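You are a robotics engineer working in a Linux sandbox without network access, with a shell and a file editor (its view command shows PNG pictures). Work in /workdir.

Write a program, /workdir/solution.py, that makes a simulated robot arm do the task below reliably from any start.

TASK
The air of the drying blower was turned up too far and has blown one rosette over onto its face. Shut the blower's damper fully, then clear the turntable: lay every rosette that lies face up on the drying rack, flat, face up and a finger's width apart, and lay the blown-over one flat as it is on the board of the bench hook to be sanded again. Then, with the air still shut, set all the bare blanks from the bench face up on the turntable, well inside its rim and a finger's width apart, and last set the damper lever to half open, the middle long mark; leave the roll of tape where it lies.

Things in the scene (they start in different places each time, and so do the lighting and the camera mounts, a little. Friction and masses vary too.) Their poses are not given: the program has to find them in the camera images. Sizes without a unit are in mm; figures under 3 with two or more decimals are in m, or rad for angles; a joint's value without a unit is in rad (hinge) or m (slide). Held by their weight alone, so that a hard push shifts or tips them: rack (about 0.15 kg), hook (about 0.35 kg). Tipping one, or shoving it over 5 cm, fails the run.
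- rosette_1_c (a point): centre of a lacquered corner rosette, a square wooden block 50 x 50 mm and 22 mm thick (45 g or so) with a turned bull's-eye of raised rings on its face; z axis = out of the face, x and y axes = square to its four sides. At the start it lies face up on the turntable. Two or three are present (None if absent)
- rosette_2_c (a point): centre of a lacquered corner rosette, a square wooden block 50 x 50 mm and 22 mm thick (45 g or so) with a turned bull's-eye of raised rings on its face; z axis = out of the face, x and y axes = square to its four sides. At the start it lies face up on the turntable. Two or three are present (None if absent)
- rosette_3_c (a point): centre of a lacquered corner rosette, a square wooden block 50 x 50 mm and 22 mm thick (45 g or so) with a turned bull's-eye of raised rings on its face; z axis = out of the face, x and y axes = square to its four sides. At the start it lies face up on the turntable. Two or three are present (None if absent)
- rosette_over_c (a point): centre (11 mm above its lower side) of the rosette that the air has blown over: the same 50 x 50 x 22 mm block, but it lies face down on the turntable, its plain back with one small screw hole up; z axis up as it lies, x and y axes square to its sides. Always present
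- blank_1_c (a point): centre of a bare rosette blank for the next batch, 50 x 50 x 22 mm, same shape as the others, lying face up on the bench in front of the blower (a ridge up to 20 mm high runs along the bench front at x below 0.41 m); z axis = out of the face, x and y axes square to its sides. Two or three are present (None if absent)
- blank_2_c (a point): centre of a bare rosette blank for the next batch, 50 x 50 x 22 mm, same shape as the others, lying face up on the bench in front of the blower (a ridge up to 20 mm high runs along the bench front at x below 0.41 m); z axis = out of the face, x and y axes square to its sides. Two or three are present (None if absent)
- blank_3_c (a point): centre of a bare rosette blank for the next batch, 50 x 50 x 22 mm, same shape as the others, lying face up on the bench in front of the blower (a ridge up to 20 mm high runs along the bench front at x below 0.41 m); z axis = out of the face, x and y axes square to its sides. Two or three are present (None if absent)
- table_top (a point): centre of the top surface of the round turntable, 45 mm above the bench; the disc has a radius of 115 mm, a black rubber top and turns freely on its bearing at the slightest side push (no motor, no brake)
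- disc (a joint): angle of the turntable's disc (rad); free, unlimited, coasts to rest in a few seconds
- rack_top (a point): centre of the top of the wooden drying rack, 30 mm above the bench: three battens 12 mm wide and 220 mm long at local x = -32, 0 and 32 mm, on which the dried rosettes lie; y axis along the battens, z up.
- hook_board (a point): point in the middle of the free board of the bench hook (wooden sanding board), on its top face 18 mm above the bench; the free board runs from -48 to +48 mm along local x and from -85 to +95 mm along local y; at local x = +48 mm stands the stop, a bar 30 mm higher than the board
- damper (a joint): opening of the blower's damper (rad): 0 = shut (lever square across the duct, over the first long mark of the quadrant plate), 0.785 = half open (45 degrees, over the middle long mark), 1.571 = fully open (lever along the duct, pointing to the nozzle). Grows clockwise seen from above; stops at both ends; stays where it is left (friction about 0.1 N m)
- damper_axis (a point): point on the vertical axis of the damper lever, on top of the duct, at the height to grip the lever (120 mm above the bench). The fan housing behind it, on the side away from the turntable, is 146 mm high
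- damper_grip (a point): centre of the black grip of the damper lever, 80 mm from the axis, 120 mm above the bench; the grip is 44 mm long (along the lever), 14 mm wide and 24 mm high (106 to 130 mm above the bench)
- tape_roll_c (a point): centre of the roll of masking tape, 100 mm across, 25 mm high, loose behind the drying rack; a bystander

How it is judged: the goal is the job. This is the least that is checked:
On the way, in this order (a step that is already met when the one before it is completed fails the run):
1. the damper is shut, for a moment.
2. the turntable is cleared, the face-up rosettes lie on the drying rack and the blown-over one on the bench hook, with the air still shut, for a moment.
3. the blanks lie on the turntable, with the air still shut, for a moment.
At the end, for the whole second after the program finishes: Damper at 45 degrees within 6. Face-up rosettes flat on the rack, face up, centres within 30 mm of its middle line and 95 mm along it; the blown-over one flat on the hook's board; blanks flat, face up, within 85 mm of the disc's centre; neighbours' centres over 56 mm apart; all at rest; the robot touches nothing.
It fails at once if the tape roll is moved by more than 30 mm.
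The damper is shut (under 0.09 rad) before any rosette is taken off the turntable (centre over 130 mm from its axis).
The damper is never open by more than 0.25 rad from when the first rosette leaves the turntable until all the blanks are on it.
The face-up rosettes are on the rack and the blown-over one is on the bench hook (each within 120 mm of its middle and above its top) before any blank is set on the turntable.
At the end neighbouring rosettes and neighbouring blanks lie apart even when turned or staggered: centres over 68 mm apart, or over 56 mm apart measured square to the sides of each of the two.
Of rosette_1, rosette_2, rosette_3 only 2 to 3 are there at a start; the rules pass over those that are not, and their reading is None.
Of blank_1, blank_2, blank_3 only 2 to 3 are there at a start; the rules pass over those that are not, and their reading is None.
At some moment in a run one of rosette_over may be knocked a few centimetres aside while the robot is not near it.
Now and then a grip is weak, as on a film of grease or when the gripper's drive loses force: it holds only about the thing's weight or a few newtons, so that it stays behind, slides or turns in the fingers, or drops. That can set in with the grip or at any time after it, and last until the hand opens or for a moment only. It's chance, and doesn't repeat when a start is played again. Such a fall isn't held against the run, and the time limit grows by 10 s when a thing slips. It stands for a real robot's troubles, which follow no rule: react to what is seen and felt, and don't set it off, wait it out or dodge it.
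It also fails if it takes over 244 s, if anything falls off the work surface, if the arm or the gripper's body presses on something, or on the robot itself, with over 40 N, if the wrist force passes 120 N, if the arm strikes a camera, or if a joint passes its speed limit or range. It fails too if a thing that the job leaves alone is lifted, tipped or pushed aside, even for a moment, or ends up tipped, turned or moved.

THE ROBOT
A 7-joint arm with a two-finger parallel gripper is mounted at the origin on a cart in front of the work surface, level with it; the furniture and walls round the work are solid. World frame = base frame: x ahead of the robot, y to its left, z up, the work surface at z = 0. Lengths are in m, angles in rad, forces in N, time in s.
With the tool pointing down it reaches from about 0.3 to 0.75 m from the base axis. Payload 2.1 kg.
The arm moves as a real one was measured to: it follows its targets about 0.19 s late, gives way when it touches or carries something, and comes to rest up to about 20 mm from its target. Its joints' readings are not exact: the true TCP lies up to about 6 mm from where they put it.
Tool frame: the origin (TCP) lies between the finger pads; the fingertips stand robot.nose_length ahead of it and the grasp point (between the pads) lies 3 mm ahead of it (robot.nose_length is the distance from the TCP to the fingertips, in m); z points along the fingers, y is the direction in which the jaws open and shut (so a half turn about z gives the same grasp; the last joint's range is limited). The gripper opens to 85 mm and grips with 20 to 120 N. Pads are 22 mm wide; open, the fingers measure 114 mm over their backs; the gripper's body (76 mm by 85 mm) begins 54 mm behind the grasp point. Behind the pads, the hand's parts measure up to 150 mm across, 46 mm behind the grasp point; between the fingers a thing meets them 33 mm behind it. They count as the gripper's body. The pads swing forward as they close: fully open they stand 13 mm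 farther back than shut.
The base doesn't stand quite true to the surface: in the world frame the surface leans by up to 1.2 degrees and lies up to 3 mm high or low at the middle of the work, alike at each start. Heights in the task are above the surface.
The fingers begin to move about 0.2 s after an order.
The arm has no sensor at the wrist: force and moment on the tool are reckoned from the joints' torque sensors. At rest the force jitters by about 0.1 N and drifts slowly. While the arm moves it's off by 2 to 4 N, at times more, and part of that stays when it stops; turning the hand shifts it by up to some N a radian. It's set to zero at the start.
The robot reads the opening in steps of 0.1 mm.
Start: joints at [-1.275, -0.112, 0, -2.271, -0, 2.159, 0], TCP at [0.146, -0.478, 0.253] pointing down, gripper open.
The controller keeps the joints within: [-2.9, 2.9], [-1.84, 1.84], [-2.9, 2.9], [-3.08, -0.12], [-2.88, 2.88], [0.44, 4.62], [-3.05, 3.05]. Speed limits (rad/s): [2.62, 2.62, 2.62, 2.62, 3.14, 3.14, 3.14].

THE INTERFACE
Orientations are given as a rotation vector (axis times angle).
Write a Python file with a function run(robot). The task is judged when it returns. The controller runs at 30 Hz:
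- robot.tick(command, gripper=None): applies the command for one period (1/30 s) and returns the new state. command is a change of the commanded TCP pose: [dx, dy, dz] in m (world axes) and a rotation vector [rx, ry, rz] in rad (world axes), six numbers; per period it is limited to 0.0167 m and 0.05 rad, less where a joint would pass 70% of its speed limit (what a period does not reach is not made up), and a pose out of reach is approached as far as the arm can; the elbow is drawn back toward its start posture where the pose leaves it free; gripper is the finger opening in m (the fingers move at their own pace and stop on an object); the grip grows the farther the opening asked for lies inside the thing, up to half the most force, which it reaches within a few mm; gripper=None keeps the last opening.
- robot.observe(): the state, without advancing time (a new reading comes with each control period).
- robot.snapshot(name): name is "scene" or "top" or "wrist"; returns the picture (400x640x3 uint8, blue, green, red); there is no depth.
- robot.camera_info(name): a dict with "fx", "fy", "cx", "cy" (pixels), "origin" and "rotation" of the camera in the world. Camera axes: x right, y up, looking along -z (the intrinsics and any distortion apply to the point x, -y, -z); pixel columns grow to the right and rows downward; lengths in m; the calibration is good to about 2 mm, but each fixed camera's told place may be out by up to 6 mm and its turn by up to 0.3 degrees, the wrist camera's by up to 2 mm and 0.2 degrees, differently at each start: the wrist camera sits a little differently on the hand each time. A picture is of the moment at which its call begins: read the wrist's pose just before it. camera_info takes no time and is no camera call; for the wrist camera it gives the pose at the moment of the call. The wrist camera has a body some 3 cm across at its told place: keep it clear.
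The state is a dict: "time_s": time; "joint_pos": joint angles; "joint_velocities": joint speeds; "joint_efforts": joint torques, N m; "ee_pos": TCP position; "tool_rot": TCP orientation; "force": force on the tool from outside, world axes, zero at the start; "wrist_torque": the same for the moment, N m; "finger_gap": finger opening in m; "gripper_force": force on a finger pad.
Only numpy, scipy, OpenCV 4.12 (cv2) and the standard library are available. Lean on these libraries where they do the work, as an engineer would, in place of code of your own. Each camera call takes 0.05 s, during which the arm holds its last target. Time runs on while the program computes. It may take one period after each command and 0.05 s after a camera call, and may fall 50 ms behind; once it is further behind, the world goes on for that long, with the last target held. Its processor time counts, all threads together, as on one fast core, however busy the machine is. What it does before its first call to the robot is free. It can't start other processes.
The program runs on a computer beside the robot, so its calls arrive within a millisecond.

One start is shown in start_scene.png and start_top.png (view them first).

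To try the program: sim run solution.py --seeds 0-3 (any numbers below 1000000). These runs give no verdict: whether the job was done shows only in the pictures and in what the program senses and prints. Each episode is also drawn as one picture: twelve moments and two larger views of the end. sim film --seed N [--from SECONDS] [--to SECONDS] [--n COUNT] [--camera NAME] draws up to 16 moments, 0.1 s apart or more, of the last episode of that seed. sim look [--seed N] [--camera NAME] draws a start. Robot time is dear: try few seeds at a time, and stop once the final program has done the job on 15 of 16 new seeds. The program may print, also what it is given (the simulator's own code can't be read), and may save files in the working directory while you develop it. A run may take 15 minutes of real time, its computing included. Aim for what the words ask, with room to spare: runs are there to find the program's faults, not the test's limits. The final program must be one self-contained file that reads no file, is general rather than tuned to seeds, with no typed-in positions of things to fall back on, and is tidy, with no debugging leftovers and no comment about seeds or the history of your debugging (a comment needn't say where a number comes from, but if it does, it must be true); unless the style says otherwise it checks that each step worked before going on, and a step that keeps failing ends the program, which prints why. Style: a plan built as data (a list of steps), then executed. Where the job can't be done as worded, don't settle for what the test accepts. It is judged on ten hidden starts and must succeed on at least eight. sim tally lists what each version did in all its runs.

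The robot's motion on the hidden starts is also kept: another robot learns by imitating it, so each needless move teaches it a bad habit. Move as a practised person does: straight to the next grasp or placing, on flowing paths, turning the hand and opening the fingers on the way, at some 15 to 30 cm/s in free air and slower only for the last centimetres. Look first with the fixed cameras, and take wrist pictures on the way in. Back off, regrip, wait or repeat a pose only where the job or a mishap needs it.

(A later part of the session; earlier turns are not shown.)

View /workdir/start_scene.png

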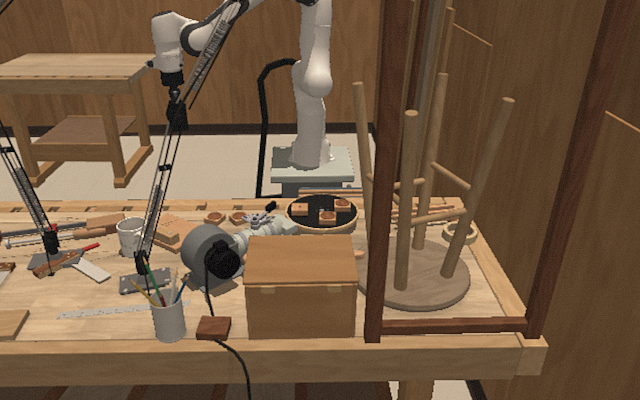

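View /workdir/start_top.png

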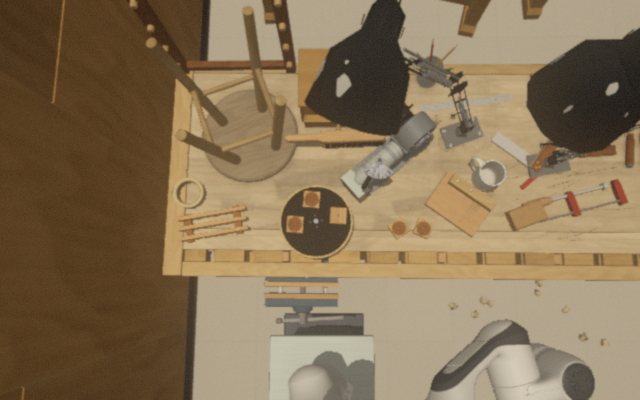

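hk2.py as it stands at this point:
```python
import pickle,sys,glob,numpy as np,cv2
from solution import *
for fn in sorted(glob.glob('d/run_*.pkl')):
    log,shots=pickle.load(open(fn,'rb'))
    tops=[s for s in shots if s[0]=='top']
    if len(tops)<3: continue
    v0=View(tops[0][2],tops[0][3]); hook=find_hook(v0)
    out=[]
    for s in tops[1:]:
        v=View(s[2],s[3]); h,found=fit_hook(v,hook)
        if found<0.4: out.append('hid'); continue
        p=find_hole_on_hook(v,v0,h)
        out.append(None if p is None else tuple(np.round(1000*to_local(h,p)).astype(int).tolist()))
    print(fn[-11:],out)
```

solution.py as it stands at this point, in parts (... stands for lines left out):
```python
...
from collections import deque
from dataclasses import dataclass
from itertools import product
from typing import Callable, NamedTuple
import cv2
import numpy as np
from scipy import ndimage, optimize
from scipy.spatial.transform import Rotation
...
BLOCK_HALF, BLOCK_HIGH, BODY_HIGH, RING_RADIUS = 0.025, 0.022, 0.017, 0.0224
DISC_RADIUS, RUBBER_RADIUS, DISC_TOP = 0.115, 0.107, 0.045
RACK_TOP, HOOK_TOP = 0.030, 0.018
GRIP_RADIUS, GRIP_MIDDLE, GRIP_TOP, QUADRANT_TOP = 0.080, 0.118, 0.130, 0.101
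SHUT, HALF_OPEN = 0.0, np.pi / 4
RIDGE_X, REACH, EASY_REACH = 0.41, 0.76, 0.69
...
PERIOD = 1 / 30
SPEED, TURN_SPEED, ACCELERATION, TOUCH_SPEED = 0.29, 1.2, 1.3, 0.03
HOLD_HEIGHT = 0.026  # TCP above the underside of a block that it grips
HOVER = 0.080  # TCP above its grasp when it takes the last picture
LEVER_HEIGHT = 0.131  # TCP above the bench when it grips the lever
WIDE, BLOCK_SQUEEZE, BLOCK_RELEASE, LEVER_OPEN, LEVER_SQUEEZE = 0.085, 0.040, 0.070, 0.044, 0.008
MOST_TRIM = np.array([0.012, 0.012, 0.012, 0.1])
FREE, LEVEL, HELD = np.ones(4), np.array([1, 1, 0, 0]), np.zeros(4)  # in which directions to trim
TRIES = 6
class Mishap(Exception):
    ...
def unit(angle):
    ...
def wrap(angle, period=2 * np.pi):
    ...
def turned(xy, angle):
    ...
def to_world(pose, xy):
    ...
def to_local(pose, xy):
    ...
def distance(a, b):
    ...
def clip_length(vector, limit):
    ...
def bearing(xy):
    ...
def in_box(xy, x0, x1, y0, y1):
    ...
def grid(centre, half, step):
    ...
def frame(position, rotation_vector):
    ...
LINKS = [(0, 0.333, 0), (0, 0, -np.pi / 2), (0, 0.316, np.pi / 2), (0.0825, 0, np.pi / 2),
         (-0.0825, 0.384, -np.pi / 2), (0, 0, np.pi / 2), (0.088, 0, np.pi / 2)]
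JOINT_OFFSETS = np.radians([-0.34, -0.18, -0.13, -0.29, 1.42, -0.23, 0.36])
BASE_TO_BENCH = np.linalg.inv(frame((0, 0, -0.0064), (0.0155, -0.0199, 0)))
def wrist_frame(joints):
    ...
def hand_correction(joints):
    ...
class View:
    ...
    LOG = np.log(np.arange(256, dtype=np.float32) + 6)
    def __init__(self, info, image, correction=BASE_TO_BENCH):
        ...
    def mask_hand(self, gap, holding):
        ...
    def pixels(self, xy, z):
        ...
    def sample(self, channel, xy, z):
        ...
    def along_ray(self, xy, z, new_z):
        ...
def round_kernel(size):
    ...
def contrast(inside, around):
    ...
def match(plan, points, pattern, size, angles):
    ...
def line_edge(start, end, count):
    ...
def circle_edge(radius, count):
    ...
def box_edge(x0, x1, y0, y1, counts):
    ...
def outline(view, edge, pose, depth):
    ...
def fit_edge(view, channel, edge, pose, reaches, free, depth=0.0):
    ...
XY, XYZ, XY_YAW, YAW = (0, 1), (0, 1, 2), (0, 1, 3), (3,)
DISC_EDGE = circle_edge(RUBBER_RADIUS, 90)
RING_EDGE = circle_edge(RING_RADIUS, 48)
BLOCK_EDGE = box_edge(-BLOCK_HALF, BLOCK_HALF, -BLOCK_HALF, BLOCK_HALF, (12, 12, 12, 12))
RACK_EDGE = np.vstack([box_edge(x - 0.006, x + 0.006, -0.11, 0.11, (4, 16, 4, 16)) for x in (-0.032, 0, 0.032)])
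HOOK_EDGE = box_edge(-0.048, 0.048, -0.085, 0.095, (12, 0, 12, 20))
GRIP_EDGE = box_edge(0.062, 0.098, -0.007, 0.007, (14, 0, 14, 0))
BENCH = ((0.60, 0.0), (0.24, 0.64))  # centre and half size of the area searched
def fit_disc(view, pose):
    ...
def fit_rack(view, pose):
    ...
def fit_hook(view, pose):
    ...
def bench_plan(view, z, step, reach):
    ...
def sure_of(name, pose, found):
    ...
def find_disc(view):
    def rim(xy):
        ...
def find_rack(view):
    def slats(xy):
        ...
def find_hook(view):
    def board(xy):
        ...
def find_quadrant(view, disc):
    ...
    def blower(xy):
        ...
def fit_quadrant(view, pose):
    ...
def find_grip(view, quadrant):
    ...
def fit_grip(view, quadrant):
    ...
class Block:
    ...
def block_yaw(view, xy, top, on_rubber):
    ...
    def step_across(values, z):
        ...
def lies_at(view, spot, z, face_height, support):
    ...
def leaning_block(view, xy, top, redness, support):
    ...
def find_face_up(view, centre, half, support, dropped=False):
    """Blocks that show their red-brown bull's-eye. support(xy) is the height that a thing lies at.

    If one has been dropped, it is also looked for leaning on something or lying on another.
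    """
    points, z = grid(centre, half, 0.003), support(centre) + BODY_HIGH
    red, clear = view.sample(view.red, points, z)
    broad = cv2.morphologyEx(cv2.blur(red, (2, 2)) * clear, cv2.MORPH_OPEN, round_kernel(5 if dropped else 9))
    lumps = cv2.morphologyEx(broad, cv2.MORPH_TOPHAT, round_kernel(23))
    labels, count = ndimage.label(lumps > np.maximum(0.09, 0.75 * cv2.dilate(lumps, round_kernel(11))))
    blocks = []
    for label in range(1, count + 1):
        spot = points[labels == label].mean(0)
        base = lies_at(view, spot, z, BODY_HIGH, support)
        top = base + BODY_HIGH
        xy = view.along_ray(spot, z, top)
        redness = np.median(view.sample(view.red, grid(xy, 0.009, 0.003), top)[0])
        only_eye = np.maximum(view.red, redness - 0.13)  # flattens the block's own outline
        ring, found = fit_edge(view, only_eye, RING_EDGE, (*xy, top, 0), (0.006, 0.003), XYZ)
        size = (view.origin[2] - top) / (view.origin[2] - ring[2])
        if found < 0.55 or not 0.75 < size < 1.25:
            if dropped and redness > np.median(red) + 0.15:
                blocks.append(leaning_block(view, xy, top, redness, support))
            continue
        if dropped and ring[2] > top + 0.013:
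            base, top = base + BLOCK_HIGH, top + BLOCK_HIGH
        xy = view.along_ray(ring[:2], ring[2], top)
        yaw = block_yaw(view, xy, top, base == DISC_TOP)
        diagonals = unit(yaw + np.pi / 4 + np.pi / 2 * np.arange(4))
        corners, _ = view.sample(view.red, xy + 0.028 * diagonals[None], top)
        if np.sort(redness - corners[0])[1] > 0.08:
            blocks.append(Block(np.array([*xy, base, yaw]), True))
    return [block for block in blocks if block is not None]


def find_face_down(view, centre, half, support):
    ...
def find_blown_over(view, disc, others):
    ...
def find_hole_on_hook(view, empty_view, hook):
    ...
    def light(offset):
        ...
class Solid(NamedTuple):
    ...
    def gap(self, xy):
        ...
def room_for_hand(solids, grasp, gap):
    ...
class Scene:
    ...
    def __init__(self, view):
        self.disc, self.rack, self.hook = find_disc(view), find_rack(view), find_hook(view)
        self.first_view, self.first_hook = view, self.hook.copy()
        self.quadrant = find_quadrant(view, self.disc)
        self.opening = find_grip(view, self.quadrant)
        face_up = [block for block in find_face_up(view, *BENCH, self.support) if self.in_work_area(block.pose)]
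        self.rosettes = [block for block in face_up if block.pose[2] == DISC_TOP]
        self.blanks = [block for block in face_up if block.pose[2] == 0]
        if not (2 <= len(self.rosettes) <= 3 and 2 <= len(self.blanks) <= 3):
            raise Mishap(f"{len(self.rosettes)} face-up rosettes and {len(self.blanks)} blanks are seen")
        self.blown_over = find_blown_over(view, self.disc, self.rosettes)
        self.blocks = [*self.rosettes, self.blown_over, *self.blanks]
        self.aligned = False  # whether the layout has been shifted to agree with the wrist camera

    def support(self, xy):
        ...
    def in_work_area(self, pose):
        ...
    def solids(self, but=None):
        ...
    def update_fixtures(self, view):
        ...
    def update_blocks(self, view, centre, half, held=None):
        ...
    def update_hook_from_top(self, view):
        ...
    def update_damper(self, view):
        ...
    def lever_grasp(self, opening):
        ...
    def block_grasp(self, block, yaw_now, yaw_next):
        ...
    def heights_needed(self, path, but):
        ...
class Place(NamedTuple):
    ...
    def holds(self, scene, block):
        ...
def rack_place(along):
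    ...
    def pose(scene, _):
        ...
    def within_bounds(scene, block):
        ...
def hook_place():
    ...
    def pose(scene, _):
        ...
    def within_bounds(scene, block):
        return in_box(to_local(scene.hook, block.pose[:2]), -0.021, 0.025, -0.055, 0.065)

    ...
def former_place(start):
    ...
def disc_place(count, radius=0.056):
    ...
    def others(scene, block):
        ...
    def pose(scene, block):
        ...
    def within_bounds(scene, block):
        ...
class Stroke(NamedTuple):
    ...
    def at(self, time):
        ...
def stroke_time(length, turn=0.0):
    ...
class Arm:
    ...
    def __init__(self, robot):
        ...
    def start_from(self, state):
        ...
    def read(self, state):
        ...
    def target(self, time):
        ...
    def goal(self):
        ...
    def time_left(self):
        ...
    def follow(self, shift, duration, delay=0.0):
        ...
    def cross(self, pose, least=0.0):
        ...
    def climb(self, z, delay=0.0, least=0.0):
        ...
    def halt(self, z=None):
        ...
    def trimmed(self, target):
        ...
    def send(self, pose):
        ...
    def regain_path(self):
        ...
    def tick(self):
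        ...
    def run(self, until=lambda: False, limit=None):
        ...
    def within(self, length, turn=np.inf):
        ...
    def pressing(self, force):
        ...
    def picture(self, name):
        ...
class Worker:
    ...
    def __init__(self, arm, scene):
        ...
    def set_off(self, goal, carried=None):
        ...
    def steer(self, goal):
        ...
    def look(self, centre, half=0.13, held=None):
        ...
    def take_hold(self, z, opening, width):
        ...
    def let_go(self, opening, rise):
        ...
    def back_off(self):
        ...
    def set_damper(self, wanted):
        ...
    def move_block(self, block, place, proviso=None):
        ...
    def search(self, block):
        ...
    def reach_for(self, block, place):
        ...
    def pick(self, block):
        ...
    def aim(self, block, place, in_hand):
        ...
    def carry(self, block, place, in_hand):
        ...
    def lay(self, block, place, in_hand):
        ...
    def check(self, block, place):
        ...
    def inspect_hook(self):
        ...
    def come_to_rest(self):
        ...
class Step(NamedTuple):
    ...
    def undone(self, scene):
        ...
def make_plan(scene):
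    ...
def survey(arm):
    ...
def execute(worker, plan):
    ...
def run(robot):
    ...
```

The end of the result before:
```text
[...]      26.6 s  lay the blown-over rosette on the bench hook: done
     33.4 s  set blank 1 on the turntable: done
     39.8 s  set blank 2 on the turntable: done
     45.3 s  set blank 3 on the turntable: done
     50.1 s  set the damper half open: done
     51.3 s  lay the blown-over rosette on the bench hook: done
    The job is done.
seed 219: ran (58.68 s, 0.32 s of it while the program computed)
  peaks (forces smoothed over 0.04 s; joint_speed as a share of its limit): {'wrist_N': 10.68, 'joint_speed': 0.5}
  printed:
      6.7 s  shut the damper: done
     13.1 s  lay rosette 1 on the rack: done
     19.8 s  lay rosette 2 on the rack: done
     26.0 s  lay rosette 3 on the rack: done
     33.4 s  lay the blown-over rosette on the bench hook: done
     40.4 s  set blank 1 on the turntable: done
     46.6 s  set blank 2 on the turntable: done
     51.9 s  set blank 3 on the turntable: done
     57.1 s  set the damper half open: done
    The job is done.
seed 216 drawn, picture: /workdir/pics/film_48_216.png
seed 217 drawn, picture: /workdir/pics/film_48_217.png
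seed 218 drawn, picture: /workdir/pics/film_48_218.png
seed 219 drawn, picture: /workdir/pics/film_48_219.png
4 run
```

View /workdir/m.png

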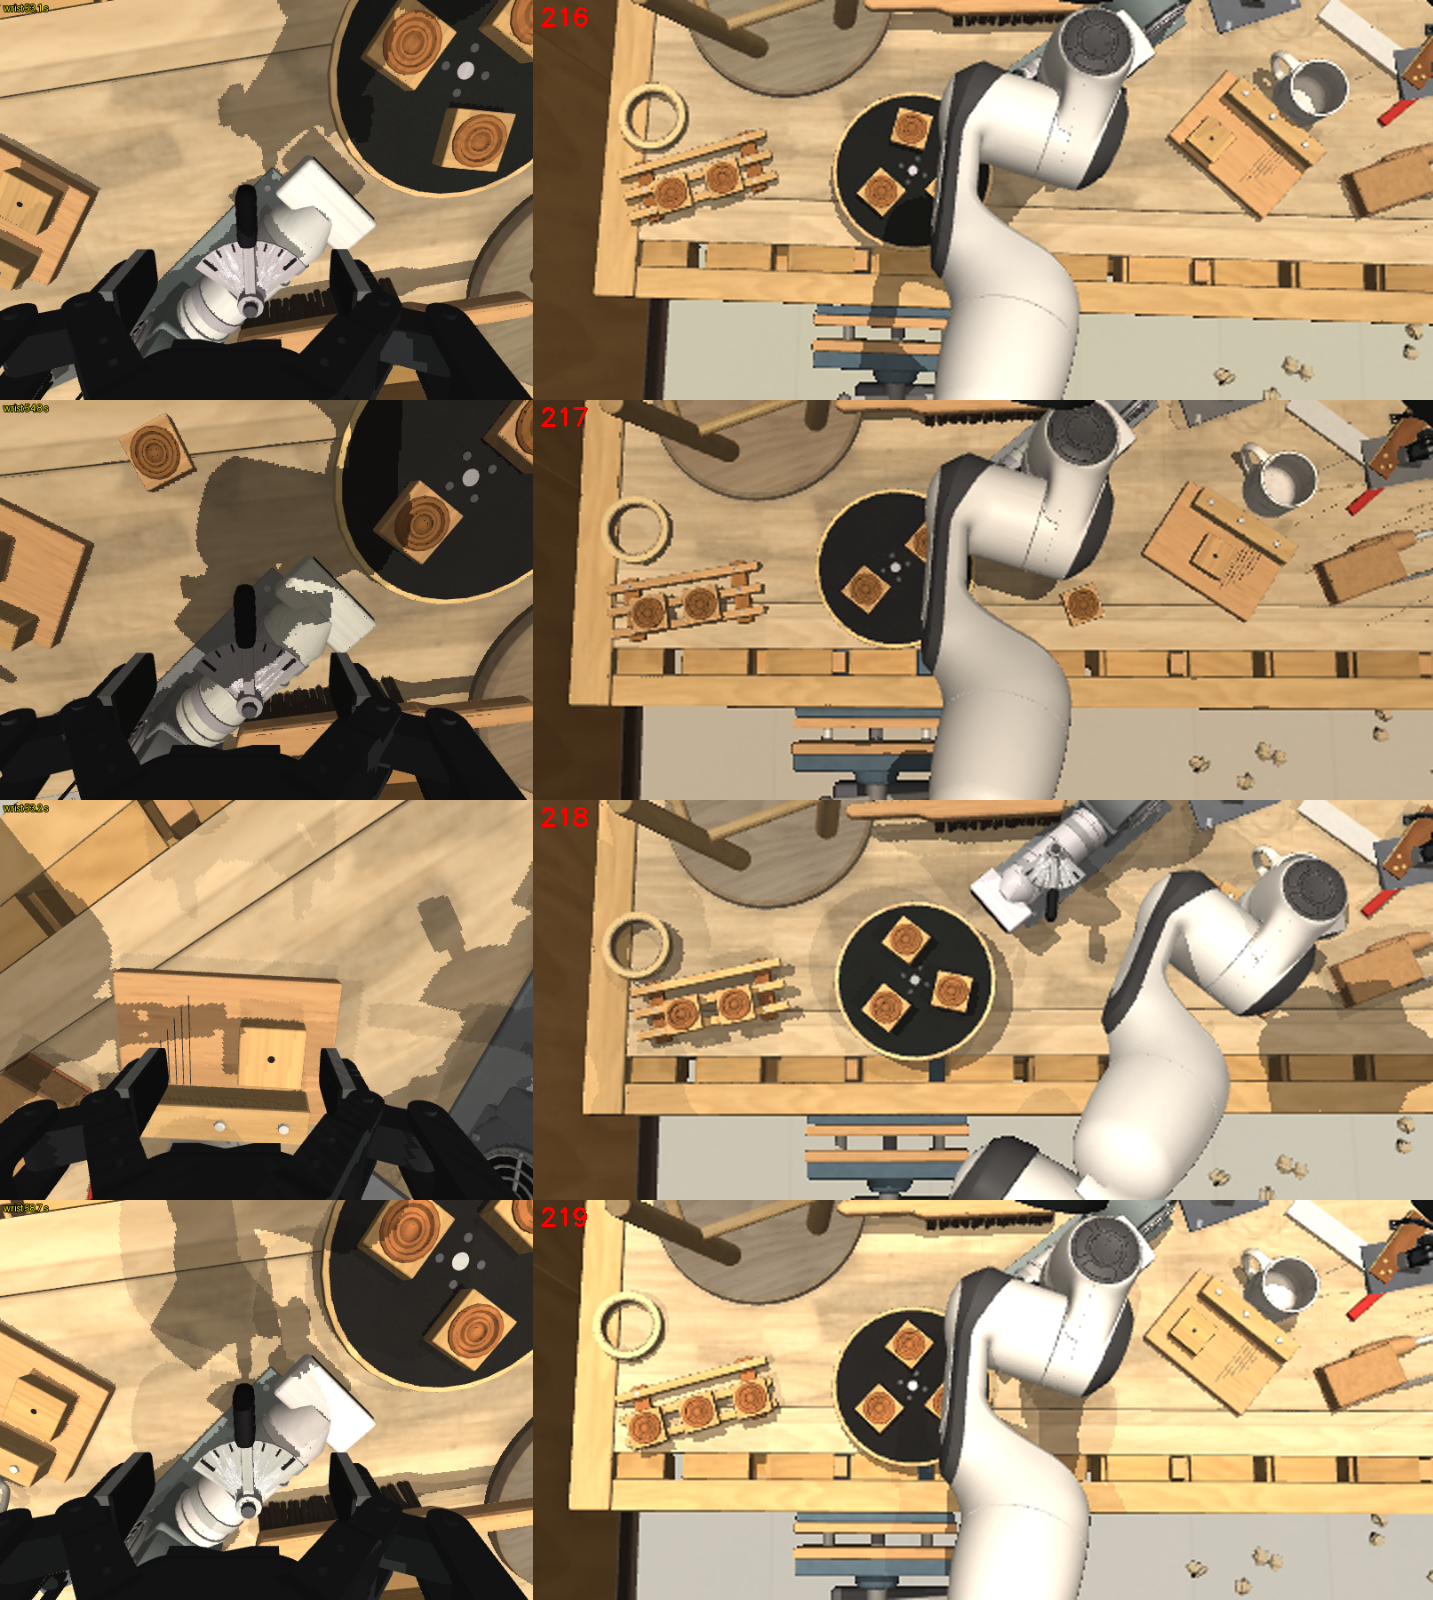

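```bash
cd /workdir && cat t1.py; ls; ls d | head -70; cat ed.py
```

```text
from u import *
import time
from solution import *
import solution as S
def draw(im,v,edge,pose,depth=0,col=(0,255,0),k=1,off=(0,0)):
    xy,z,n=outline(v,edge,pose,depth); u,w=v.pixels(xy,z)
    for a,b in zip(u,w): cv2.circle(im,(int((a+.5-off[0])*k),int((b+.5-off[1])*k)),1,col,-1)
def WV(x):
    v=View(x[2],x[3],hand_correction(x[1]['joint_pos'])); v.mask_hand(x[1]['finger_gap'],len(x)>4 and x[4]); return v
def show(big,v,sc,blocks,**kw):
    draw(big,v,DISC_EDGE[::3],sc.disc,**kw);draw(big,v,RACK_EDGE[::2],sc.rack,**kw);draw(big,v,HOOK_EDGE,sc.hook,**kw)
    e=unit(-sc.opening)
    draw(big,v,np.vstack([circle_edge(.002,4),line_edge((0,0),(.06,0),8),line_edge((0,0),(0,-.06),8)]),sc.quadrant,col=(0,0,255),**kw)
    draw(big,v,line_edge(.06*e,.1*e,5),sc.quadrant+(0,0,.029,0),col=(0,255,255),**kw)
    for b in blocks: draw(big,v,BLOCK_EDGE[::2],b.pose+(0,0,.017 if b.face_up else .022,0),col=(255,0,0) if b.face_up else (0,0,255),**kw)
if __name__=='__main__':
  ci=pickle.load(open(sorted(glob.glob('d/start*'))[0],'rb'))['top'][0]
  o=[]; so=S.sure_of
  def sure(n,p,f): print(n[:5],round(f,2),end=' '); return so(n,p,f)
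  S.sure_of=sure
  for f in sorted(glob.glob('tops/*')):
    im=cv2.imread(f); t=time.process_time(); v=View(ci,im); print(f[5:-4],end=' ')
    big=cv2.resize(im[130:270,160:520],None,fx=2.5,fy=2.5,interpolation=cv2.INTER_CUBIC); kw=dict(k=2.5,off=(160,130))
    try:
        sc=Scene(v); show(big,v,sc,sc.blocks,**kw); print(len(sc.rosettes),len(sc.blanks),round(np.degrees(sc.opening)),round(np.degrees(sc.quadrant[3])),round(np.degrees(sc.rack[3])),round(np.degrees(sc.hook[3])),round(time.process_time()-t,2))
    except Mishap as m: print(m)
    o.append(big)
  for k in range(4): cv2.imwrite(f'm{k}.png',np.vstack([np.hstack(o[i:i+2]) for i in range(k*10,k*10+10,2)]))
d
dev.py
drop.py
ed.py
ends.py
go.sh
hk.py
hk2.py
hk3.py
log1.txt
log2.txt
m.png
m0.png
m1.png
m2.png
m3.png
p0.py
p1.py
per.py
pics
sdbg.py
solution.py
start_scene.png
start_top.png
t1.py
t10.py
t11.py
t12.py
t2.py
t3.py
t4.py
t5.py
t6.py
t7.py
t8.py
t9.py
tail.py
tops
u.py
v.py
w0.png
w1.png
run_1799224335.31.pkl
run_1799224354.56.pkl
run_1799224653.74.pkl
run_1799224698.50.pkl
run_1799224720.45.pkl
run_1799224761.82.pkl
run_1799225011.60.pkl
run_1799225038.45.pkl
run_1799225042.97.pkl
run_1799225678.31.pkl
run_1799225709.44.pkl
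run_1799225732.71.pkl
run_1799225774.30.pkl
run_1799225864.29.pkl
run_1799225903.99.pkl
run_1799225945.94.pkl
run_1799226331.20.pkl
run_1799226344.40.pkl
run_1799226359.56.pkl
run_1799226369.06.pkl
run_1799226618.36.pkl
run_1799226634.72.pkl
run_1799227000.03.pkl
start_1799222999.421.pkl
start_1799222999.976.pkl
survey_1799223128.pkl
survey_1799223132.pkl
s=open('solution.py').read()
def rep(a,b):
    global s
    assert s.count(a)==1,(s.count(a),a)
    s=s.replace(a,b)
def cut(a,b,new):
    global s
    i=s.index(a); j=s.index(b,i) if b else len(s)
    s=s[:i]+new+s[j:]
def save(): open('solution.py','w').write(s)
```

```bash
cd /workdir && cat > snap.py <<'E'
import pickle,time
def run(robot):
    pickle.dump([(robot.camera_info('top'),robot.snapshot('top')) for _ in range(6)],open(f'd/top_{time.time():.2f}.pkl','wb'))
E
sim run snap.py --seeds 217; ls tops | head -3; time sim look --seed 217 --camera top
cat > t13.py <<'E'
import pickle,glob
from solution import *
import solution as S
fr=pickle.load(open(sorted(glob.glob('d/top_*'))[0],'rb'))
fe=S.fit_edge
def f(view,ch,edge,pose,*a,**k):
    r=fe(view,ch,edge,pose,*a,**k)
    if edge is RING_EDGE: print('   ring',np.round(pose[:3],3),np.round(r[0][:3],3),round(r[1],2))
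    return r
S.fit_edge=f
for ci,im in fr:
    sc=Scene(View(ci,im)); print(len(sc.rosettes),[np.round(b.pose,3).tolist() for b in sc.blanks])
cv2.imwrite('m.png',cv2.resize(fr[0][1][130:290,160:520],None,fx=4,fy=4,interpolation=cv2.INTER_CUBIC))
E
python3 t13.py
```

View /workdir/m.png

```text
seed 217: ran (1.6 s)
  peaks (forces smoothed over 0.04 s; joint_speed as a share of its limit): {'wrist_N': 0.06, 'joint_speed': 0.0}
1 run
00.png
01.png
02.png
picture: /workdir/pics/look_48.png
   ring [0.374 0.003 0.017] [0.374 0.003 0.017] 0.0
   ring [0.417 0.015 0.017] [ 0.436  0.02  -0.314] 0.27
   ring [0.423 0.024 0.062] [0.423 0.024 0.062] 0.0
   ring [0.473 0.01  0.062] [ 0.483  0.008 -0.083] 0.96
   ring [ 0.478 -0.226  0.017] [ 0.491 -0.256 -0.16 ] 1.0
   ring [ 0.484 -0.3    0.017] [ 0.48  -0.298  0.047] 0.92
   ring [ 0.486 -0.151  0.017] [ 0.498 -0.169 -0.137] 1.0
   ring [0.502 0.1   0.062] [ 0.517  0.11  -0.104] 1.0
   ring [0.583 0.075 0.062] [0.517 0.053 0.476] 0.75
   ring [ 0.597 -0.062  0.017] [ 0.604 -0.066 -0.033] 0.35
   ring [ 0.619 -0.048  0.017] [ 0.624 -0.047 -0.018] 0.38
   ring [ 0.609 -0.036  0.062] [ 0.625 -0.043 -0.008] 0.35
   ring [ 0.767 -0.156  0.017] [ 0.797 -0.165 -0.067] 0.33
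   ring [ 0.773 -0.113  0.017] [ 0.862 -0.137 -0.302] 0.46
   ring [0.837 0.041 0.017] [0.747 0.038 0.305] 0.58
2 [[0.477, -0.228, 0.0, 0.314], [0.485, -0.153, 0.0, 0.733]]
   ring [0.374 0.003 0.017] [0.374 0.003 0.017] 0.0
   ring [0.416 0.017 0.062] [ 0.436  0.026 -0.499] 0.33
   ring [0.473 0.01  0.062] [ 0.484  0.009 -0.093] 0.96
   ring [ 0.478 -0.226  0.017] [ 0.49  -0.254 -0.149] 1.0
   ring [ 0.483 -0.3    0.017] [ 0.481 -0.299  0.038] 0.94
   ring [ 0.487 -0.151  0.017] [ 0.499 -0.171 -0.152] 1.0
   ring [0.502 0.1   0.062] [ 0.517  0.109 -0.096] 1.0
   ring [0.583 0.074 0.062] [0.517 0.053 0.479] 0.81
   ring [ 0.598 -0.064  0.017] [ 0.603 -0.065 -0.02 ] 0.42
   ring [ 0.595 -0.087  0.017] [ 0.595 -0.087  0.017] 0.0
   ring [ 0.767 -0.156  0.017] [ 0.903 -0.208 -0.482] 0.4
   ring [ 0.776 -0.111  0.017] [ 0.886 -0.144 -0.385] 0.4
   ring [ 0.781 -0.127  0.017] [ 0.807 -0.134 -0.091] 0.23
   ring [0.837 0.041 0.017] [0.753 0.038 0.285] 0.54
2 [[0.476, -0.228, 0.0, 0.314], [0.482, -0.304, 0.0, 0.298], [0.485, -0.153, 0.0, 0.733]]
   ring [0.374 0.003 0.017] [0.374 0.003 0.017] 0.0
   ring [0.416 0.015 0.062] [ 0.432  0.023 -0.422] 0.29
   ring [0.423 0.024 0.062] [0.423 0.024 0.062] 0.0
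   ring [0.473 0.01  0.062] [ 0.483  0.008 -0.082] 1.0
   ring [ 0.478 -0.227  0.017] [ 0.491 -0.255 -0.158] 1.0
   ring [ 0.484 -0.3    0.017] [ 0.476 -0.289  0.085] 0.83
   ring [ 0.487 -0.151  0.017] [ 0.501 -0.173 -0.17 ] 1.0
   ring [0.502 0.1   0.062] [ 0.516  0.108 -0.086] 0.98
   ring [0.583 0.074 0.062] [0.516 0.053 0.489] 0.83
   ring [ 0.599 -0.06   0.017] [ 0.61  -0.063 -0.038] 0.35
   ring [ 0.598 -0.084  0.017] [ 0.598 -0.084  0.017] 0.0
   ring [ 0.624 -0.04   0.017] [ 0.635 -0.042 -0.048] 0.33
   ring [ 0.766 -0.158  0.017] [ 0.813 -0.174 -0.148] 0.35
   ring [ 0.775 -0.112  0.017] [ 0.869 -0.134 -0.32 ] 0.4
   ring [0.837 0.042 0.017] [0.751 0.039 0.293] 0.67
2 [[0.477, -0.228, 0.0, 0.314], [0.485, -0.153, 0.0, 0.733]]
   ring [0.374 0.002 0.017] [0.374 0.002 0.017] 0.0
   ring [0.414 0.012 0.017] [ 0.422  0.025 -0.279] 0.25
   ring [0.419 0.016 0.062] [ 0.443  0.018 -0.409] 0.19
   ring [0.426 0.024 0.062] [0.414 0.022 0.253] 0.17
   ring [0.473 0.009 0.062] [ 0.484  0.009 -0.092] 1.0
   ring [ 0.478 -0.226  0.017] [ 0.49  -0.254 -0.148] 1.0
   ring [ 0.483 -0.3    0.017] [ 0.479 -0.296  0.055] 0.94
   ring [ 0.487 -0.151  0.017] [ 0.5   -0.171 -0.154] 1.0
   ring [0.502 0.1   0.062] [ 0.517  0.109 -0.094] 1.0
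   ring [0.584 0.074 0.062] [0.516 0.053 0.484] 0.75
   ring [0.561 0.048 0.062] [ 0.584  0.049 -0.124] 0.0
   ring [ 0.607 -0.056  0.017] [ 0.611 -0.061 -0.031] 0.4
   ring [ 0.768 -0.154  0.017] [ 0.887 -0.204 -0.396] 0.44
   ring [ 0.772 -0.117  0.017] [ 0.88  -0.148 -0.37 ] 0.38
   ring [0.837 0.042 0.017] [0.751 0.038 0.29 ] 0.6
2 [[0.476, -0.228, 0.0, 0.314], [0.485, -0.153, 0.0, 0.733]]
   ring [0.374 0.002 0.017] [0.374 0.002 0.017] 0.0
   ring [0.417 0.016 0.017] [ 0.448  0.021 -0.731] 0.31
   ring [0.423 0.027 0.062] [0.411 0.022 0.337] 0.19
   ring [0.473 0.01  0.062] [ 0.482  0.009 -0.08 ] 0.98
   ring [ 0.478 -0.226  0.017] [ 0.49  -0.253 -0.144] 1.0
   ring [ 0.484 -0.3    0.017] [ 0.48  -0.297  0.048] 0.92
   ring [ 0.487 -0.151  0.017] [ 0.501 -0.173 -0.171] 1.0
   ring [0.502 0.1   0.062] [ 0.517  0.109 -0.097] 0.98
   ring [0.583 0.074 0.062] [0.517 0.054 0.479] 0.81
   ring [ 0.599 -0.062  0.017] [ 0.608 -0.067 -0.054] 0.38
   ring [ 0.598 -0.084  0.017] [ 0.598 -0.084  0.017] 0.0
   ring [ 0.767 -0.155  0.017] [ 0.812 -0.174 -0.13 ] 0.35
   ring [ 0.774 -0.113  0.017] [ 0.886 -0.151 -0.393] 0.5
   ring [ 0.793 -0.093  0.017] [ 0.793 -0.093  0.017] 0.0
   ring [0.838 0.041 0.017] [0.756 0.039 0.277] 0.6
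2 [[0.477, -0.228, 0.0, 0.314], [0.485, -0.153, 0.0, 0.733]]
   ring [0.374 0.003 0.017] [0.374 0.003 0.017] 0.0
   ring [0.417 0.018 0.017] [ 0.445  0.025 -0.681] 0.29
   ring [0.473 0.01  0.062] [ 0.483  0.008 -0.081] 0.96
   ring [ 0.478 -0.226  0.017] [ 0.489 -0.253 -0.144] 1.0
   ring [ 0.483 -0.3    0.017] [ 0.479 -0.296  0.056] 0.94
   ring [ 0.487 -0.151  0.017] [ 0.5   -0.172 -0.16 ] 1.0
   ring [0.502 0.1   0.062] [ 0.519  0.111 -0.118] 1.0
   ring [0.584 0.074 0.062] [0.516 0.053 0.489] 0.75
   ring [ 0.613 -0.05   0.017] [ 0.634 -0.054 -0.102] 0.4
   ring [ 0.766 -0.159  0.017] [ 0.94  -0.23  -0.602] 0.42
   ring [ 0.775 -0.115  0.017] [ 0.906 -0.156 -0.46 ] 0.42
   ring [ 0.775 -0.142  0.017] [ 0.876 -0.175 -0.336] 0.31
   ring [ 0.781 -0.139  0.017] [ 0.766 -0.133  0.063] 0.33
   ring [0.837 0.042 0.017] [0.744 0.037 0.314] 0.56
2 [[0.476, -0.228, 0.0, 0.314], [0.485, -0.153, 0.0, 0.733]]

real	0m0.335s
user	0m0.024s
sys	0m0.008s
```

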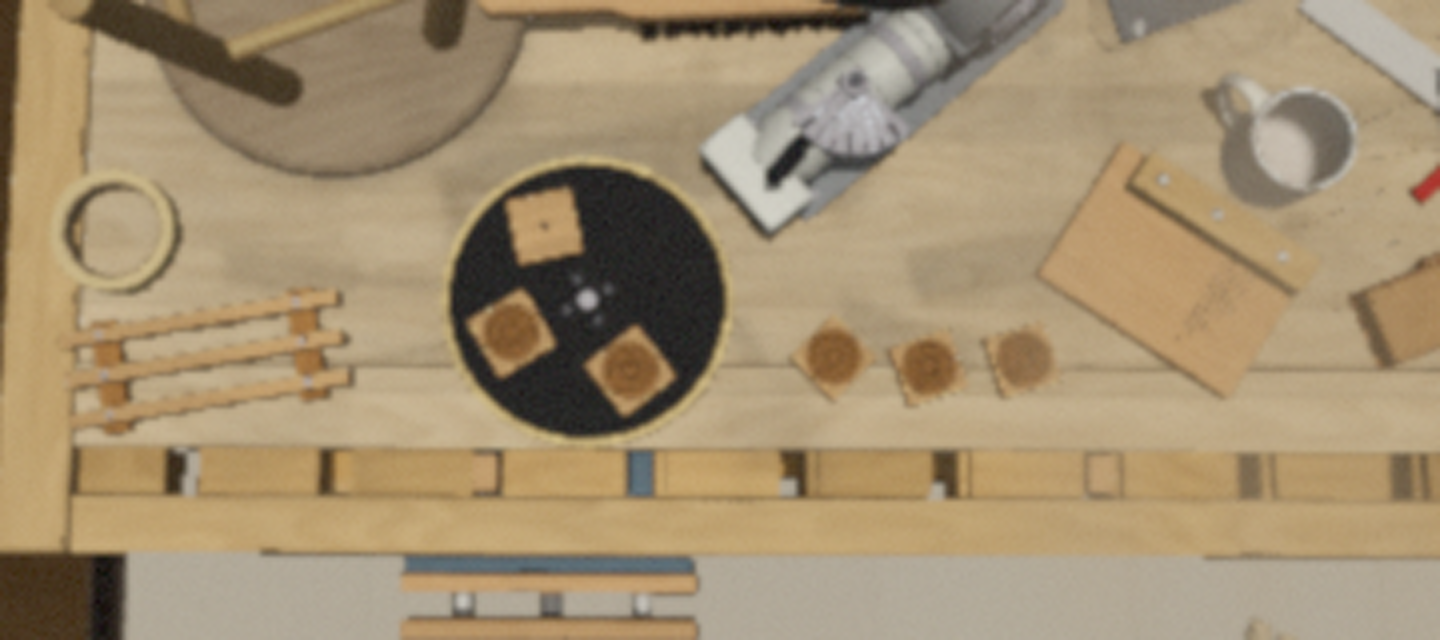

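```bash
cd /workdir && python3 -c "
import cv2,pickle,glob,numpy as np
a=cv2.imread('pics/look_48.png');b=cv2.imread('tops/00.png');fr=pickle.load(open(sorted(glob.glob('d/top_*'))[0],'rb'))
print(a.shape,b.shape,np.abs(a.astype(int)-fr[0][1]).mean() if a.shape==b.shape else 0,np.abs(fr[1][1].astype(int)-fr[0][1]).mean())"
mkdir -p tops2; for s in $(seq 300 459); do f=$(sim look --seed $s --camera top | sed 's/picture: //'); mv $f tops2/$s.png; done; ls tops2 | wc -l
```

```text
(400, 640, 3) (400, 640, 3) 0.0 2.146953125
160
```

```bash
cd /workdir && cat > t14.py <<'E'
import pickle,glob,re,sys
src=open('solution.py').read()
src=src.replace("        if np.sort(redness - corners[0])[1] > 0.08:","        LOG.append((xy,base,found,size,np.sort(redness-corners[0])[1],redness,view.sample(view.red,xy+0.04*unit(yaw+np.pi/4*np.arange(8))[None],top)[0][0]))\n        if np.sort(redness - corners[0])[1] > 0.08:")
LOG=[];exec(src)
ci=pickle.load(open(sorted(glob.glob('d/start*'))[0],'rb'))['top'][0]
rows=[];tiles=[]
for f in sorted(glob.glob('tops*/*'))+['pics/look_48.png']:
    im=cv2.imread(f);v=View(ci,im);LOG.clear()
    try: sc=Scene(v); n=(len(sc.rosettes),len(sc.blanks))
    except Mishap as m: print(f,m); n=None
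    for xy,base,found,size,c,r,ar in LOG:
        if xy[0]>0.41 and np.hypot(*xy)<REACH:
            u,w=v.pixels(xy[None],base+.017);u,w=int(u[0]),int(w[0])
            rows.append((c,found,size,base,r,r-np.median(ar),f,xy,im[w-16:w+16,u-16:u+16]))
rows.sort(key=lambda r:r[0])
print(len(rows))
for r in rows[:40]: print(np.round(r[:6],3),r[6],np.round(r[7],2))
T=[cv2.resize(r[8],None,fx=4,fy=4) for r in rows[:40]]
cv2.imwrite('m.png',np.vstack([np.hstack(T[i:i+10]) for i in range(0,40,10)]))
ok=[r for r in rows if r[0]>0.08]
print('found',np.percentile([r[1] for r in ok],[0,1,5,50]),'size',np.percentile([r[2] for r in ok],[0,1,50,99,100]))
E
python3 t14.py
```

View /workdir/m.png

```text
tops2/447.png 2 face-up rosettes and 4 blanks are seen
1006
[-0.035  0.708  0.804  0.03   0.123 -0.007] tops2/347.png [0.48 0.37]
[0.004 0.562 0.832 0.045 0.195 0.112] tops/11.png [0.48 0.08]
[0.013 0.562 1.088 0.    0.213 0.157] tops2/447.png [ 0.73 -0.18]
[0.018 0.625 1.186 0.    0.2   0.104] tops2/313.png [ 0.73 -0.18]
[0.025 0.646 0.931 0.    0.18  0.142] tops2/327.png [ 0.74 -0.17]
[0.031 0.604 1.055 0.    0.113 0.083] tops2/302.png [ 0.53 -0.24]
[0.032 0.562 1.229 0.    0.181 0.098] tops2/427.png [ 0.73 -0.19]
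[0.058 0.562 1.075 0.    0.175 0.113] tops2/427.png [ 0.73 -0.19]
[0.061 0.583 0.885 0.045 0.116 0.133] tops2/422.png [0.53 0.  ]
[0.065 0.562 0.81  0.    0.193 0.146] tops2/406.png [ 0.74 -0.18]
[0.072 0.896 1.003 0.    0.252 0.138] pics/look_48.png [ 0.47 -0.29]
[0.073 0.583 0.87  0.03  0.133 0.051] tops/15.png [0.42 0.37]
[0.074 0.583 0.762 0.    0.223 0.101] tops2/441.png [ 0.73 -0.19]
[0.074 0.583 0.838 0.    0.182 0.113] tops2/317.png [ 0.71 -0.17]
[0.082 0.667 0.904 0.    0.214 0.152] tops2/447.png [ 0.73 -0.19]
[0.083 0.562 0.752 0.    0.179 0.125] tops2/417.png [ 0.71 -0.21]
[0.086 0.562 0.793 0.    0.179 0.16 ] tops2/348.png [ 0.72 -0.2 ]
[0.088 0.625 0.802 0.    0.174 0.15 ] tops/33.png [ 0.71 -0.2 ]
[0.093 0.812 0.944 0.045 0.294 0.151] tops2/367.png [ 0.43 -0.03]
[0.1   0.979 0.926 0.045 0.301 0.149] tops2/367.png [ 0.53 -0.04]
[0.103 0.562 0.937 0.    0.196 0.11 ] tops2/450.png [ 0.72 -0.17]
[0.106 1.    0.955 0.    0.312 0.168] tops2/358.png [ 0.46 -0.25]
[0.109 0.688 0.772 0.    0.192 0.109] tops2/381.png [0.71 0.26]
[0.111 1.    0.953 0.045 0.316 0.199] tops2/434.png [ 0.52 -0.04]
[0.111 0.979 0.947 0.    0.317 0.176] tops2/358.png [ 0.46 -0.17]
[0.112 0.979 0.946 0.    0.325 0.194] tops2/307.png [ 0.47 -0.29]
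[0.116 0.938 0.938 0.045 0.327 0.22 ] tops2/434.png [0.52 0.05]
[0.119 1.    0.93  0.    0.316 0.202] tops2/425.png [ 0.46 -0.23]
[0.123 1.    0.929 0.    0.279 0.195] tops2/340.png [ 0.46 -0.23]
[0.123 1.    0.927 0.    0.32  0.207] tops2/304.png [ 0.44 -0.29]
[0.124 1.    0.903 0.045 0.275 0.16 ] tops2/452.png [0.42 0.02]
[0.124 0.979 0.93  0.045 0.311 0.17 ] tops2/367.png [0.45 0.07]
[0.124 1.    0.917 0.045 0.352 0.183] tops2/307.png [0.54 0.08]
[0.124 1.    0.94  0.    0.232 0.156] tops2/439.png [ 0.45 -0.25]
[0.125 1.    0.899 0.045 0.333 0.23 ] tops2/402.png [0.44 0.  ]
[0.126 1.    0.935 0.    0.321 0.206] tops2/304.png [ 0.44 -0.22]
[0.126 1.    0.927 0.    0.302 0.204] tops2/429.png [ 0.46 -0.33]
[0.127 1.    0.879 0.045 0.314 0.186] tops2/380.png [0.47 0.08]
[0.127 1.    0.932 0.    0.304 0.209] tops2/429.png [ 0.46 -0.26]
[0.127 0.958 0.923 0.045 0.332 0.258] tops2/447.png [ 0.52 -0.03]
found [0.5625     0.91291667 0.97916667 1.        ] size [0.75161958 0.77957361 0.85548833 0.94000953 0.95733773]
```

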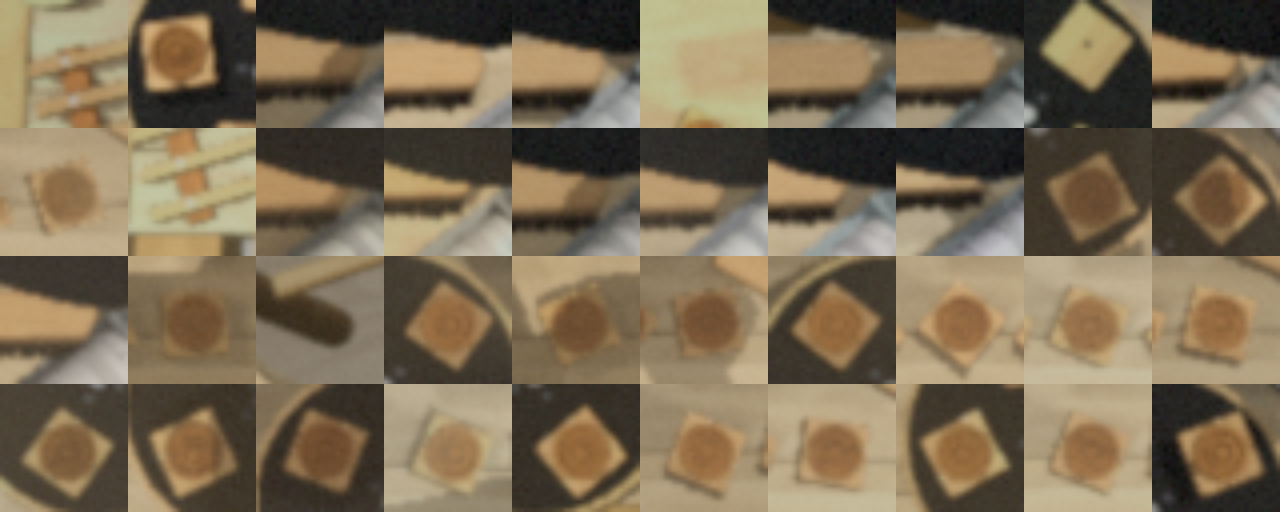

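```bash
cd /workdir && cat > t15.py <<'E'
import pickle,glob,re,sys
src=open('solution.py').read()
src=src.replace("        if np.sort(redness - corners[0])[1] > 0.08:","        LOG.append((xy,base,found,size,np.sort(redness-corners[0])[1],redness,cv2.dilate(lumps,round_kernel(3))[labels==label].max()))\n        if np.sort(redness - corners[0])[1] > 0.08:")
loose=src.replace("np.maximum(0.09, 0.75","np.maximum(0.05, 0.75").replace("found < 0.55 or not 0.75 < size < 1.25","found < 0.45 or not 0.6 < size < 1.4")
LOG=[];exec(loose)
ci=pickle.load(open(sorted(glob.glob('d/start*'))[0],'rb'))['top'][0]
R=[];T=[]
for f in sorted(glob.glob('tops*/*'))+['pics/look_48.png']:
    im=cv2.imread(f);v=View(ci,im);LOG.clear()
    try: sc=Scene(v)
    except Mishap as m: pass
    for xy,base,found,size,c,r,l in LOG:
        if xy[0]>0.41 and xy[0]<0.65 and np.hypot(*xy)<REACH:
            u,w=v.pixels(xy[None],base+.017);u,w=int(u[0]),int(w[0])
            R.append((found,size,c,r,l));T.append(im[w-16:w+16,u-16:u+16])
R=np.array(R);good=(R[:,0]>0.76)
print(len(R),good.sum());print(np.round(np.percentile(R[good],[0,0.3,1,5,50,100],axis=0),3))
idx=np.argsort(R[:,0]); bad=idx[~good[idx]][::-1][:30]
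print(np.round(R[bad],2))
sel=list(bad)+list(np.flatnonzero(good)[np.argsort(R[good,4])[:10]])+list(np.flatnonzero(good)[np.argsort(R[good,0])[:10]])
tt=[cv2.resize(T[i],None,fx=4,fy=4) for i in sel]; tt+=[tt[0]*0]*(50-len(tt))
cv2.imwrite('m.png',np.vstack([np.hstack(tt[i:i+10]) for i in range(0,50,10)]))
# wrist
exec(src);W=[]
for fn in sorted(glob.glob('d/run_*.pkl')):
    log,shots=pickle.load(open(fn,'rb'))
    sc=Scene(View(shots[0][2],shots[0][3]))
    for x in shots:
        if x[0]!='wrist':continue
        v=View(x[2],x[3],hand_correction(x[1]['joint_pos'])); v.mask_hand(x[1]['finger_gap'],len(x)>4 and x[4]);LOG.clear()
        find_face_up(v,x[1]['ee_pos'][:2],0.13,sc.support); W+=[(l[2],l[3],l[4],l[5]) for l in LOG]
W=np.array(W);print(len(W));print(np.round(np.percentile(W,[0,0.5,1,5,50,100],axis=0),3))
print(np.round(W[(W[:,0]+3*W[:,2]<1.1)],2))
E
python3 t15.py
```

View /workdir/m.png

```text
1631 1011
[[ 0.771  0.65  -0.018  0.106  0.05 ]
 [ 0.771  0.776 -0.006  0.141  0.087]
 [ 0.773  0.78  -0.002  0.183  0.124]
 [ 0.958  0.799  0.129  0.287  0.189]
 [ 1.     0.857  0.191  0.349  0.255]
 [ 1.     1.396  0.358  0.425  0.403]]
[[ 0.75  1.38 -0.01  0.17  0.17]
 [ 0.75  1.38 -0.01  0.2   0.18]
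 [ 0.75  1.39 -0.01  0.17  0.17]
 [ 0.75  1.36 -0.    0.19  0.1 ]
 [ 0.73  1.38 -0.    0.15  0.15]
 [ 0.73  0.67  0.06  0.23  0.08]
 [ 0.73  0.65  0.11  0.31  0.08]
 [ 0.73  1.38 -0.01  0.2   0.19]
 [ 0.73  1.37 -0.    0.16  0.15]
 [ 0.73  1.39 -0.    0.19  0.17]
 [ 0.71  1.37 -0.    0.18  0.17]
 [ 0.71  0.79  0.02  0.14  0.07]
 [ 0.71  0.81  0.01  0.21  0.05]
 [ 0.71  1.38 -0.01  0.17  0.16]
 [ 0.71  0.8  -0.03  0.12  0.09]
 [ 0.71  1.35 -0.01  0.14  0.09]
 [ 0.71  1.39 -0.01  0.16  0.17]
 [ 0.71  1.34 -0.01  0.18  0.17]
 [ 0.69  0.65  0.03  0.3   0.05]
 [ 0.69  0.65 -0.03  0.23  0.08]
 [ 0.69  0.65  0.15  0.29  0.05]
 [ 0.69  0.74  0.01  0.18  0.05]
 [ 0.69  0.65  0.11  0.28  0.06]
 [ 0.69  0.81  0.1   0.26  0.05]
 [ 0.69  0.82  0.11  0.28  0.07]
 [ 0.69  0.65  0.16  0.23  0.06]
 [ 0.69  0.65  0.14  0.33  0.08]
 [ 0.69  0.77  0.01  0.21  0.06]
 [ 0.67  0.81  0.04  0.22  0.05]
 [ 0.67  1.39  0.    0.15  0.06]]
648
[[0.562 0.871 0.018 0.317]
 [0.583 0.918 0.085 0.329]
 [0.583 0.93  0.099 0.333]
 [0.646 0.952 0.12  0.366]
 [1.    0.975 0.195 0.421]
 [1.    1.007 0.428 0.51 ]]
[[0.6  0.97 0.04 0.43]
 [0.6  1.   0.02 0.41]
 [0.69 1.   0.13 0.39]
 [0.58 1.   0.15 0.41]
 [0.56 0.93 0.16 0.4 ]
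 [0.62 0.97 0.12 0.48]
 [0.65 1.   0.13 0.43]
 [0.69 1.01 0.11 0.37]
 [0.79 1.01 0.06 0.32]
 [0.65 0.97 0.15 0.42]]
```

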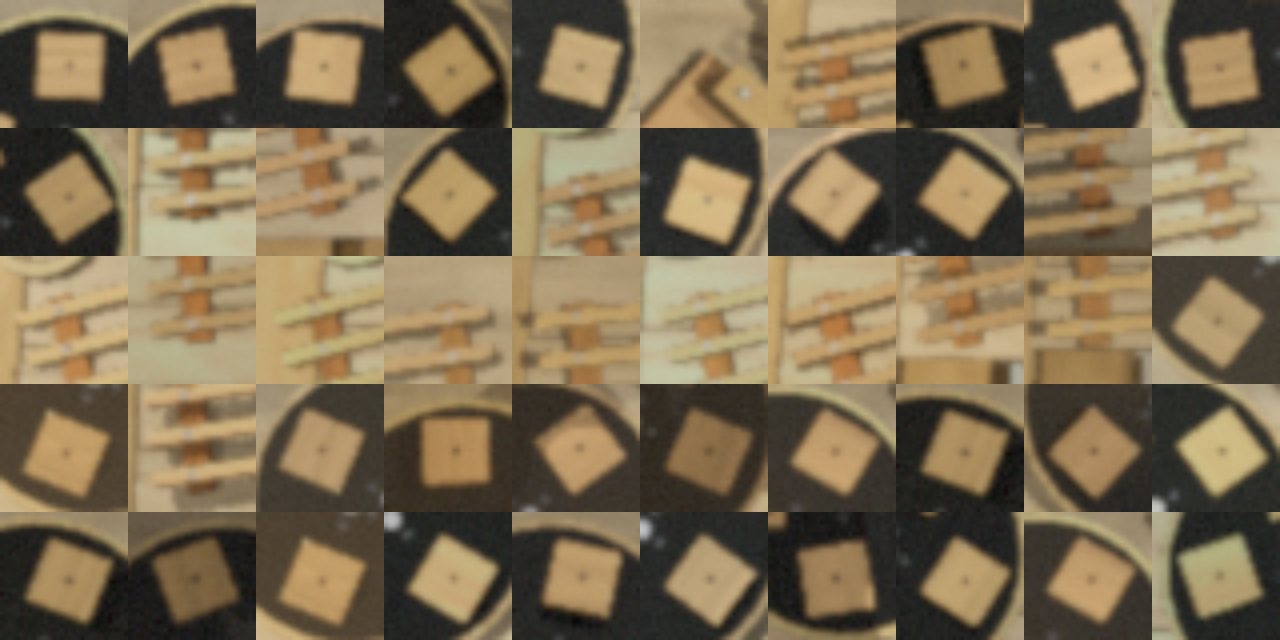

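```bash
cd /workdir && cp solution.py prev.py && python3 - <<'E'
from ed import *
import ed
rep("""        if found < 0.55 or not 0.75 < size < 1.25:
""","""        _, in_sight = view.sample(view.red, xy + 1.3 * RING_EDGE[None, :, :2], top)
        if found < max(0.55, 0.76 * in_sight.mean()) or not 0.72 < size < 1.25:
""")
rep("[1] > 0.08:\n            blocks.append","[1] > 0.04:\n            blocks.append")
rep("if block.pose[2] == 0]","if block.pose[2] == 0 and block.pose[0] < self.quadrant[0]]")
rep("-0.021, 0.025, -0.055, 0.065","-0.021, 0.032, -0.055, 0.065")
save()
E
cat > t16.py <<'E'
import pickle,glob,numpy as np,cv2,collections
import solution as N, prev as P
ci=pickle.load(open(sorted(glob.glob('d/start*'))[0],'rb'))['top'][0]
def cnt(M,ci,im):
    try: s=M.Scene(M.View(ci,im)); return (len(s.rosettes),len(s.blanks)),s
    except M.Mishap as m: return str(m),None
C=collections.Counter();mar=[];T=[]
for f in sorted(glob.glob('tops*/*')):
    im=cv2.imread(f);(a,_),(b,s)=cnt(P,ci,im),cnt(N,ci,im);C[b]+=1
    if a!=b: print(f,a,b)
    if s: mar.append((s.quadrant[0]-max(k.pose[0] for k in s.blanks),*s.quadrant[[0,1,3]],s.opening,*s.rack[[0,1,3]],*s.hook[[0,1,3]]))
print(C);print(np.round(np.percentile(mar,[0,1,50,99,100],axis=0),2))
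print([cnt(N,*x)[0] for x in pickle.load(open(sorted(glob.glob('d/top_*'))[0],'rb'))])
n=0
for fn in sorted(glob.glob('d/run_*.pkl')):
    log,shots=pickle.load(open(fn,'rb'))
    sc=N.Scene(N.View(shots[0][2],shots[0][3]))
    for x in shots:
        if x[0]!='wrist':continue
        v=N.View(x[2],x[3],N.hand_correction(x[1]['joint_pos'])); v.mask_hand(x[1]['finger_gap'],len(x)>4 and x[4])
        a,b=([np.round(k.pose[:3],3).tolist() for k in M.find_face_up(v,x[1]['ee_pos'][:2],0.13,sc.support)] for M in (P,N)); n+=len(b)
        if a!=b: print(fn,round(x[1]['time_s']),'lost',[k for k in a if k not in b],'new',[k for k in b if k not in a],np.round(x[1]['ee_pos'],2))
print(n)
E
python3 t16.py
```

```text
tops/33.png (2, 3) (2, 2)
tops2/348.png (3, 3) (3, 2)
tops2/381.png (2, 3) (2, 2)
tops2/417.png (3, 3) (3, 2)
tops2/447.png 2 face-up rosettes and 4 blanks are seen (2, 3)
tops2/450.png (2, 3) (2, 2)
Counter({(2, 2): 58, (3, 3): 52, (3, 2): 48, (2, 3): 42})
[[ 0.18  0.62 -0.21  3.69  0.93  0.41  0.28  0.03  0.47 -0.46 -0.79]
 [ 0.18  0.62 -0.21  3.69  0.94  0.42  0.29  0.04  0.47 -0.46 -0.77]
 [ 0.2   0.65 -0.18  3.77  1.19  0.46  0.33  0.2   0.5  -0.43 -0.63]
 [ 0.21  0.68 -0.15  3.86  1.43  0.5   0.37  0.33  0.55 -0.4  -0.42]
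 [ 0.21  0.68 -0.15  3.86  1.45  0.51  0.37  0.34  0.55 -0.39 -0.4 ]]
[(2, 3), (2, 3), (2, 3), (2, 3), (2, 3), (2, 3)]
d/run_1799224653.74.pkl 7 lost [[0.483, -0.168, 0.0]] new [] [ 0.62 -0.23  0.16]
d/run_1799224653.74.pkl 10 lost [[0.484, -0.169, 0.0]] new [] [ 0.62 -0.23  0.2 ]
d/run_1799224653.74.pkl 10 lost [[0.484, -0.169, 0.0]] new [] [ 0.62 -0.23  0.2 ]
d/run_1799224698.50.pkl 23 lost [] new [[0.479, -0.168, 0.0]] [ 0.51 -0.03  0.16]
d/run_1799224761.82.pkl 9 lost [[0.577, -0.03, 0.045]] new [] [0.45 0.03 0.16]
d/run_1799225774.30.pkl 3 lost [[0.481, -0.315, 0.0]] new [] [ 0.56 -0.18  0.21]
d/run_1799225774.30.pkl 8 lost [[0.561, 0.035, 0.045]] new [] [ 0.52 -0.03  0.18]
d/run_1799225774.30.pkl 22 lost [[0.503, -0.06, 0.045]] new [] [0.5  0.05 0.16]
d/run_1799225774.30.pkl 51 lost [[0.548, 0.019, 0.045]] new [] [ 0.53 -0.08  0.15]
d/run_1799226359.56.pkl 43 lost [] new [[0.473, -0.166, 0.0]] [ 0.47 -0.15  0.13]
d/run_1799226618.36.pkl 60 lost [[0.482, 0.059, 0.045]] new [] [ 0.56 -0.02  0.09]
638
```

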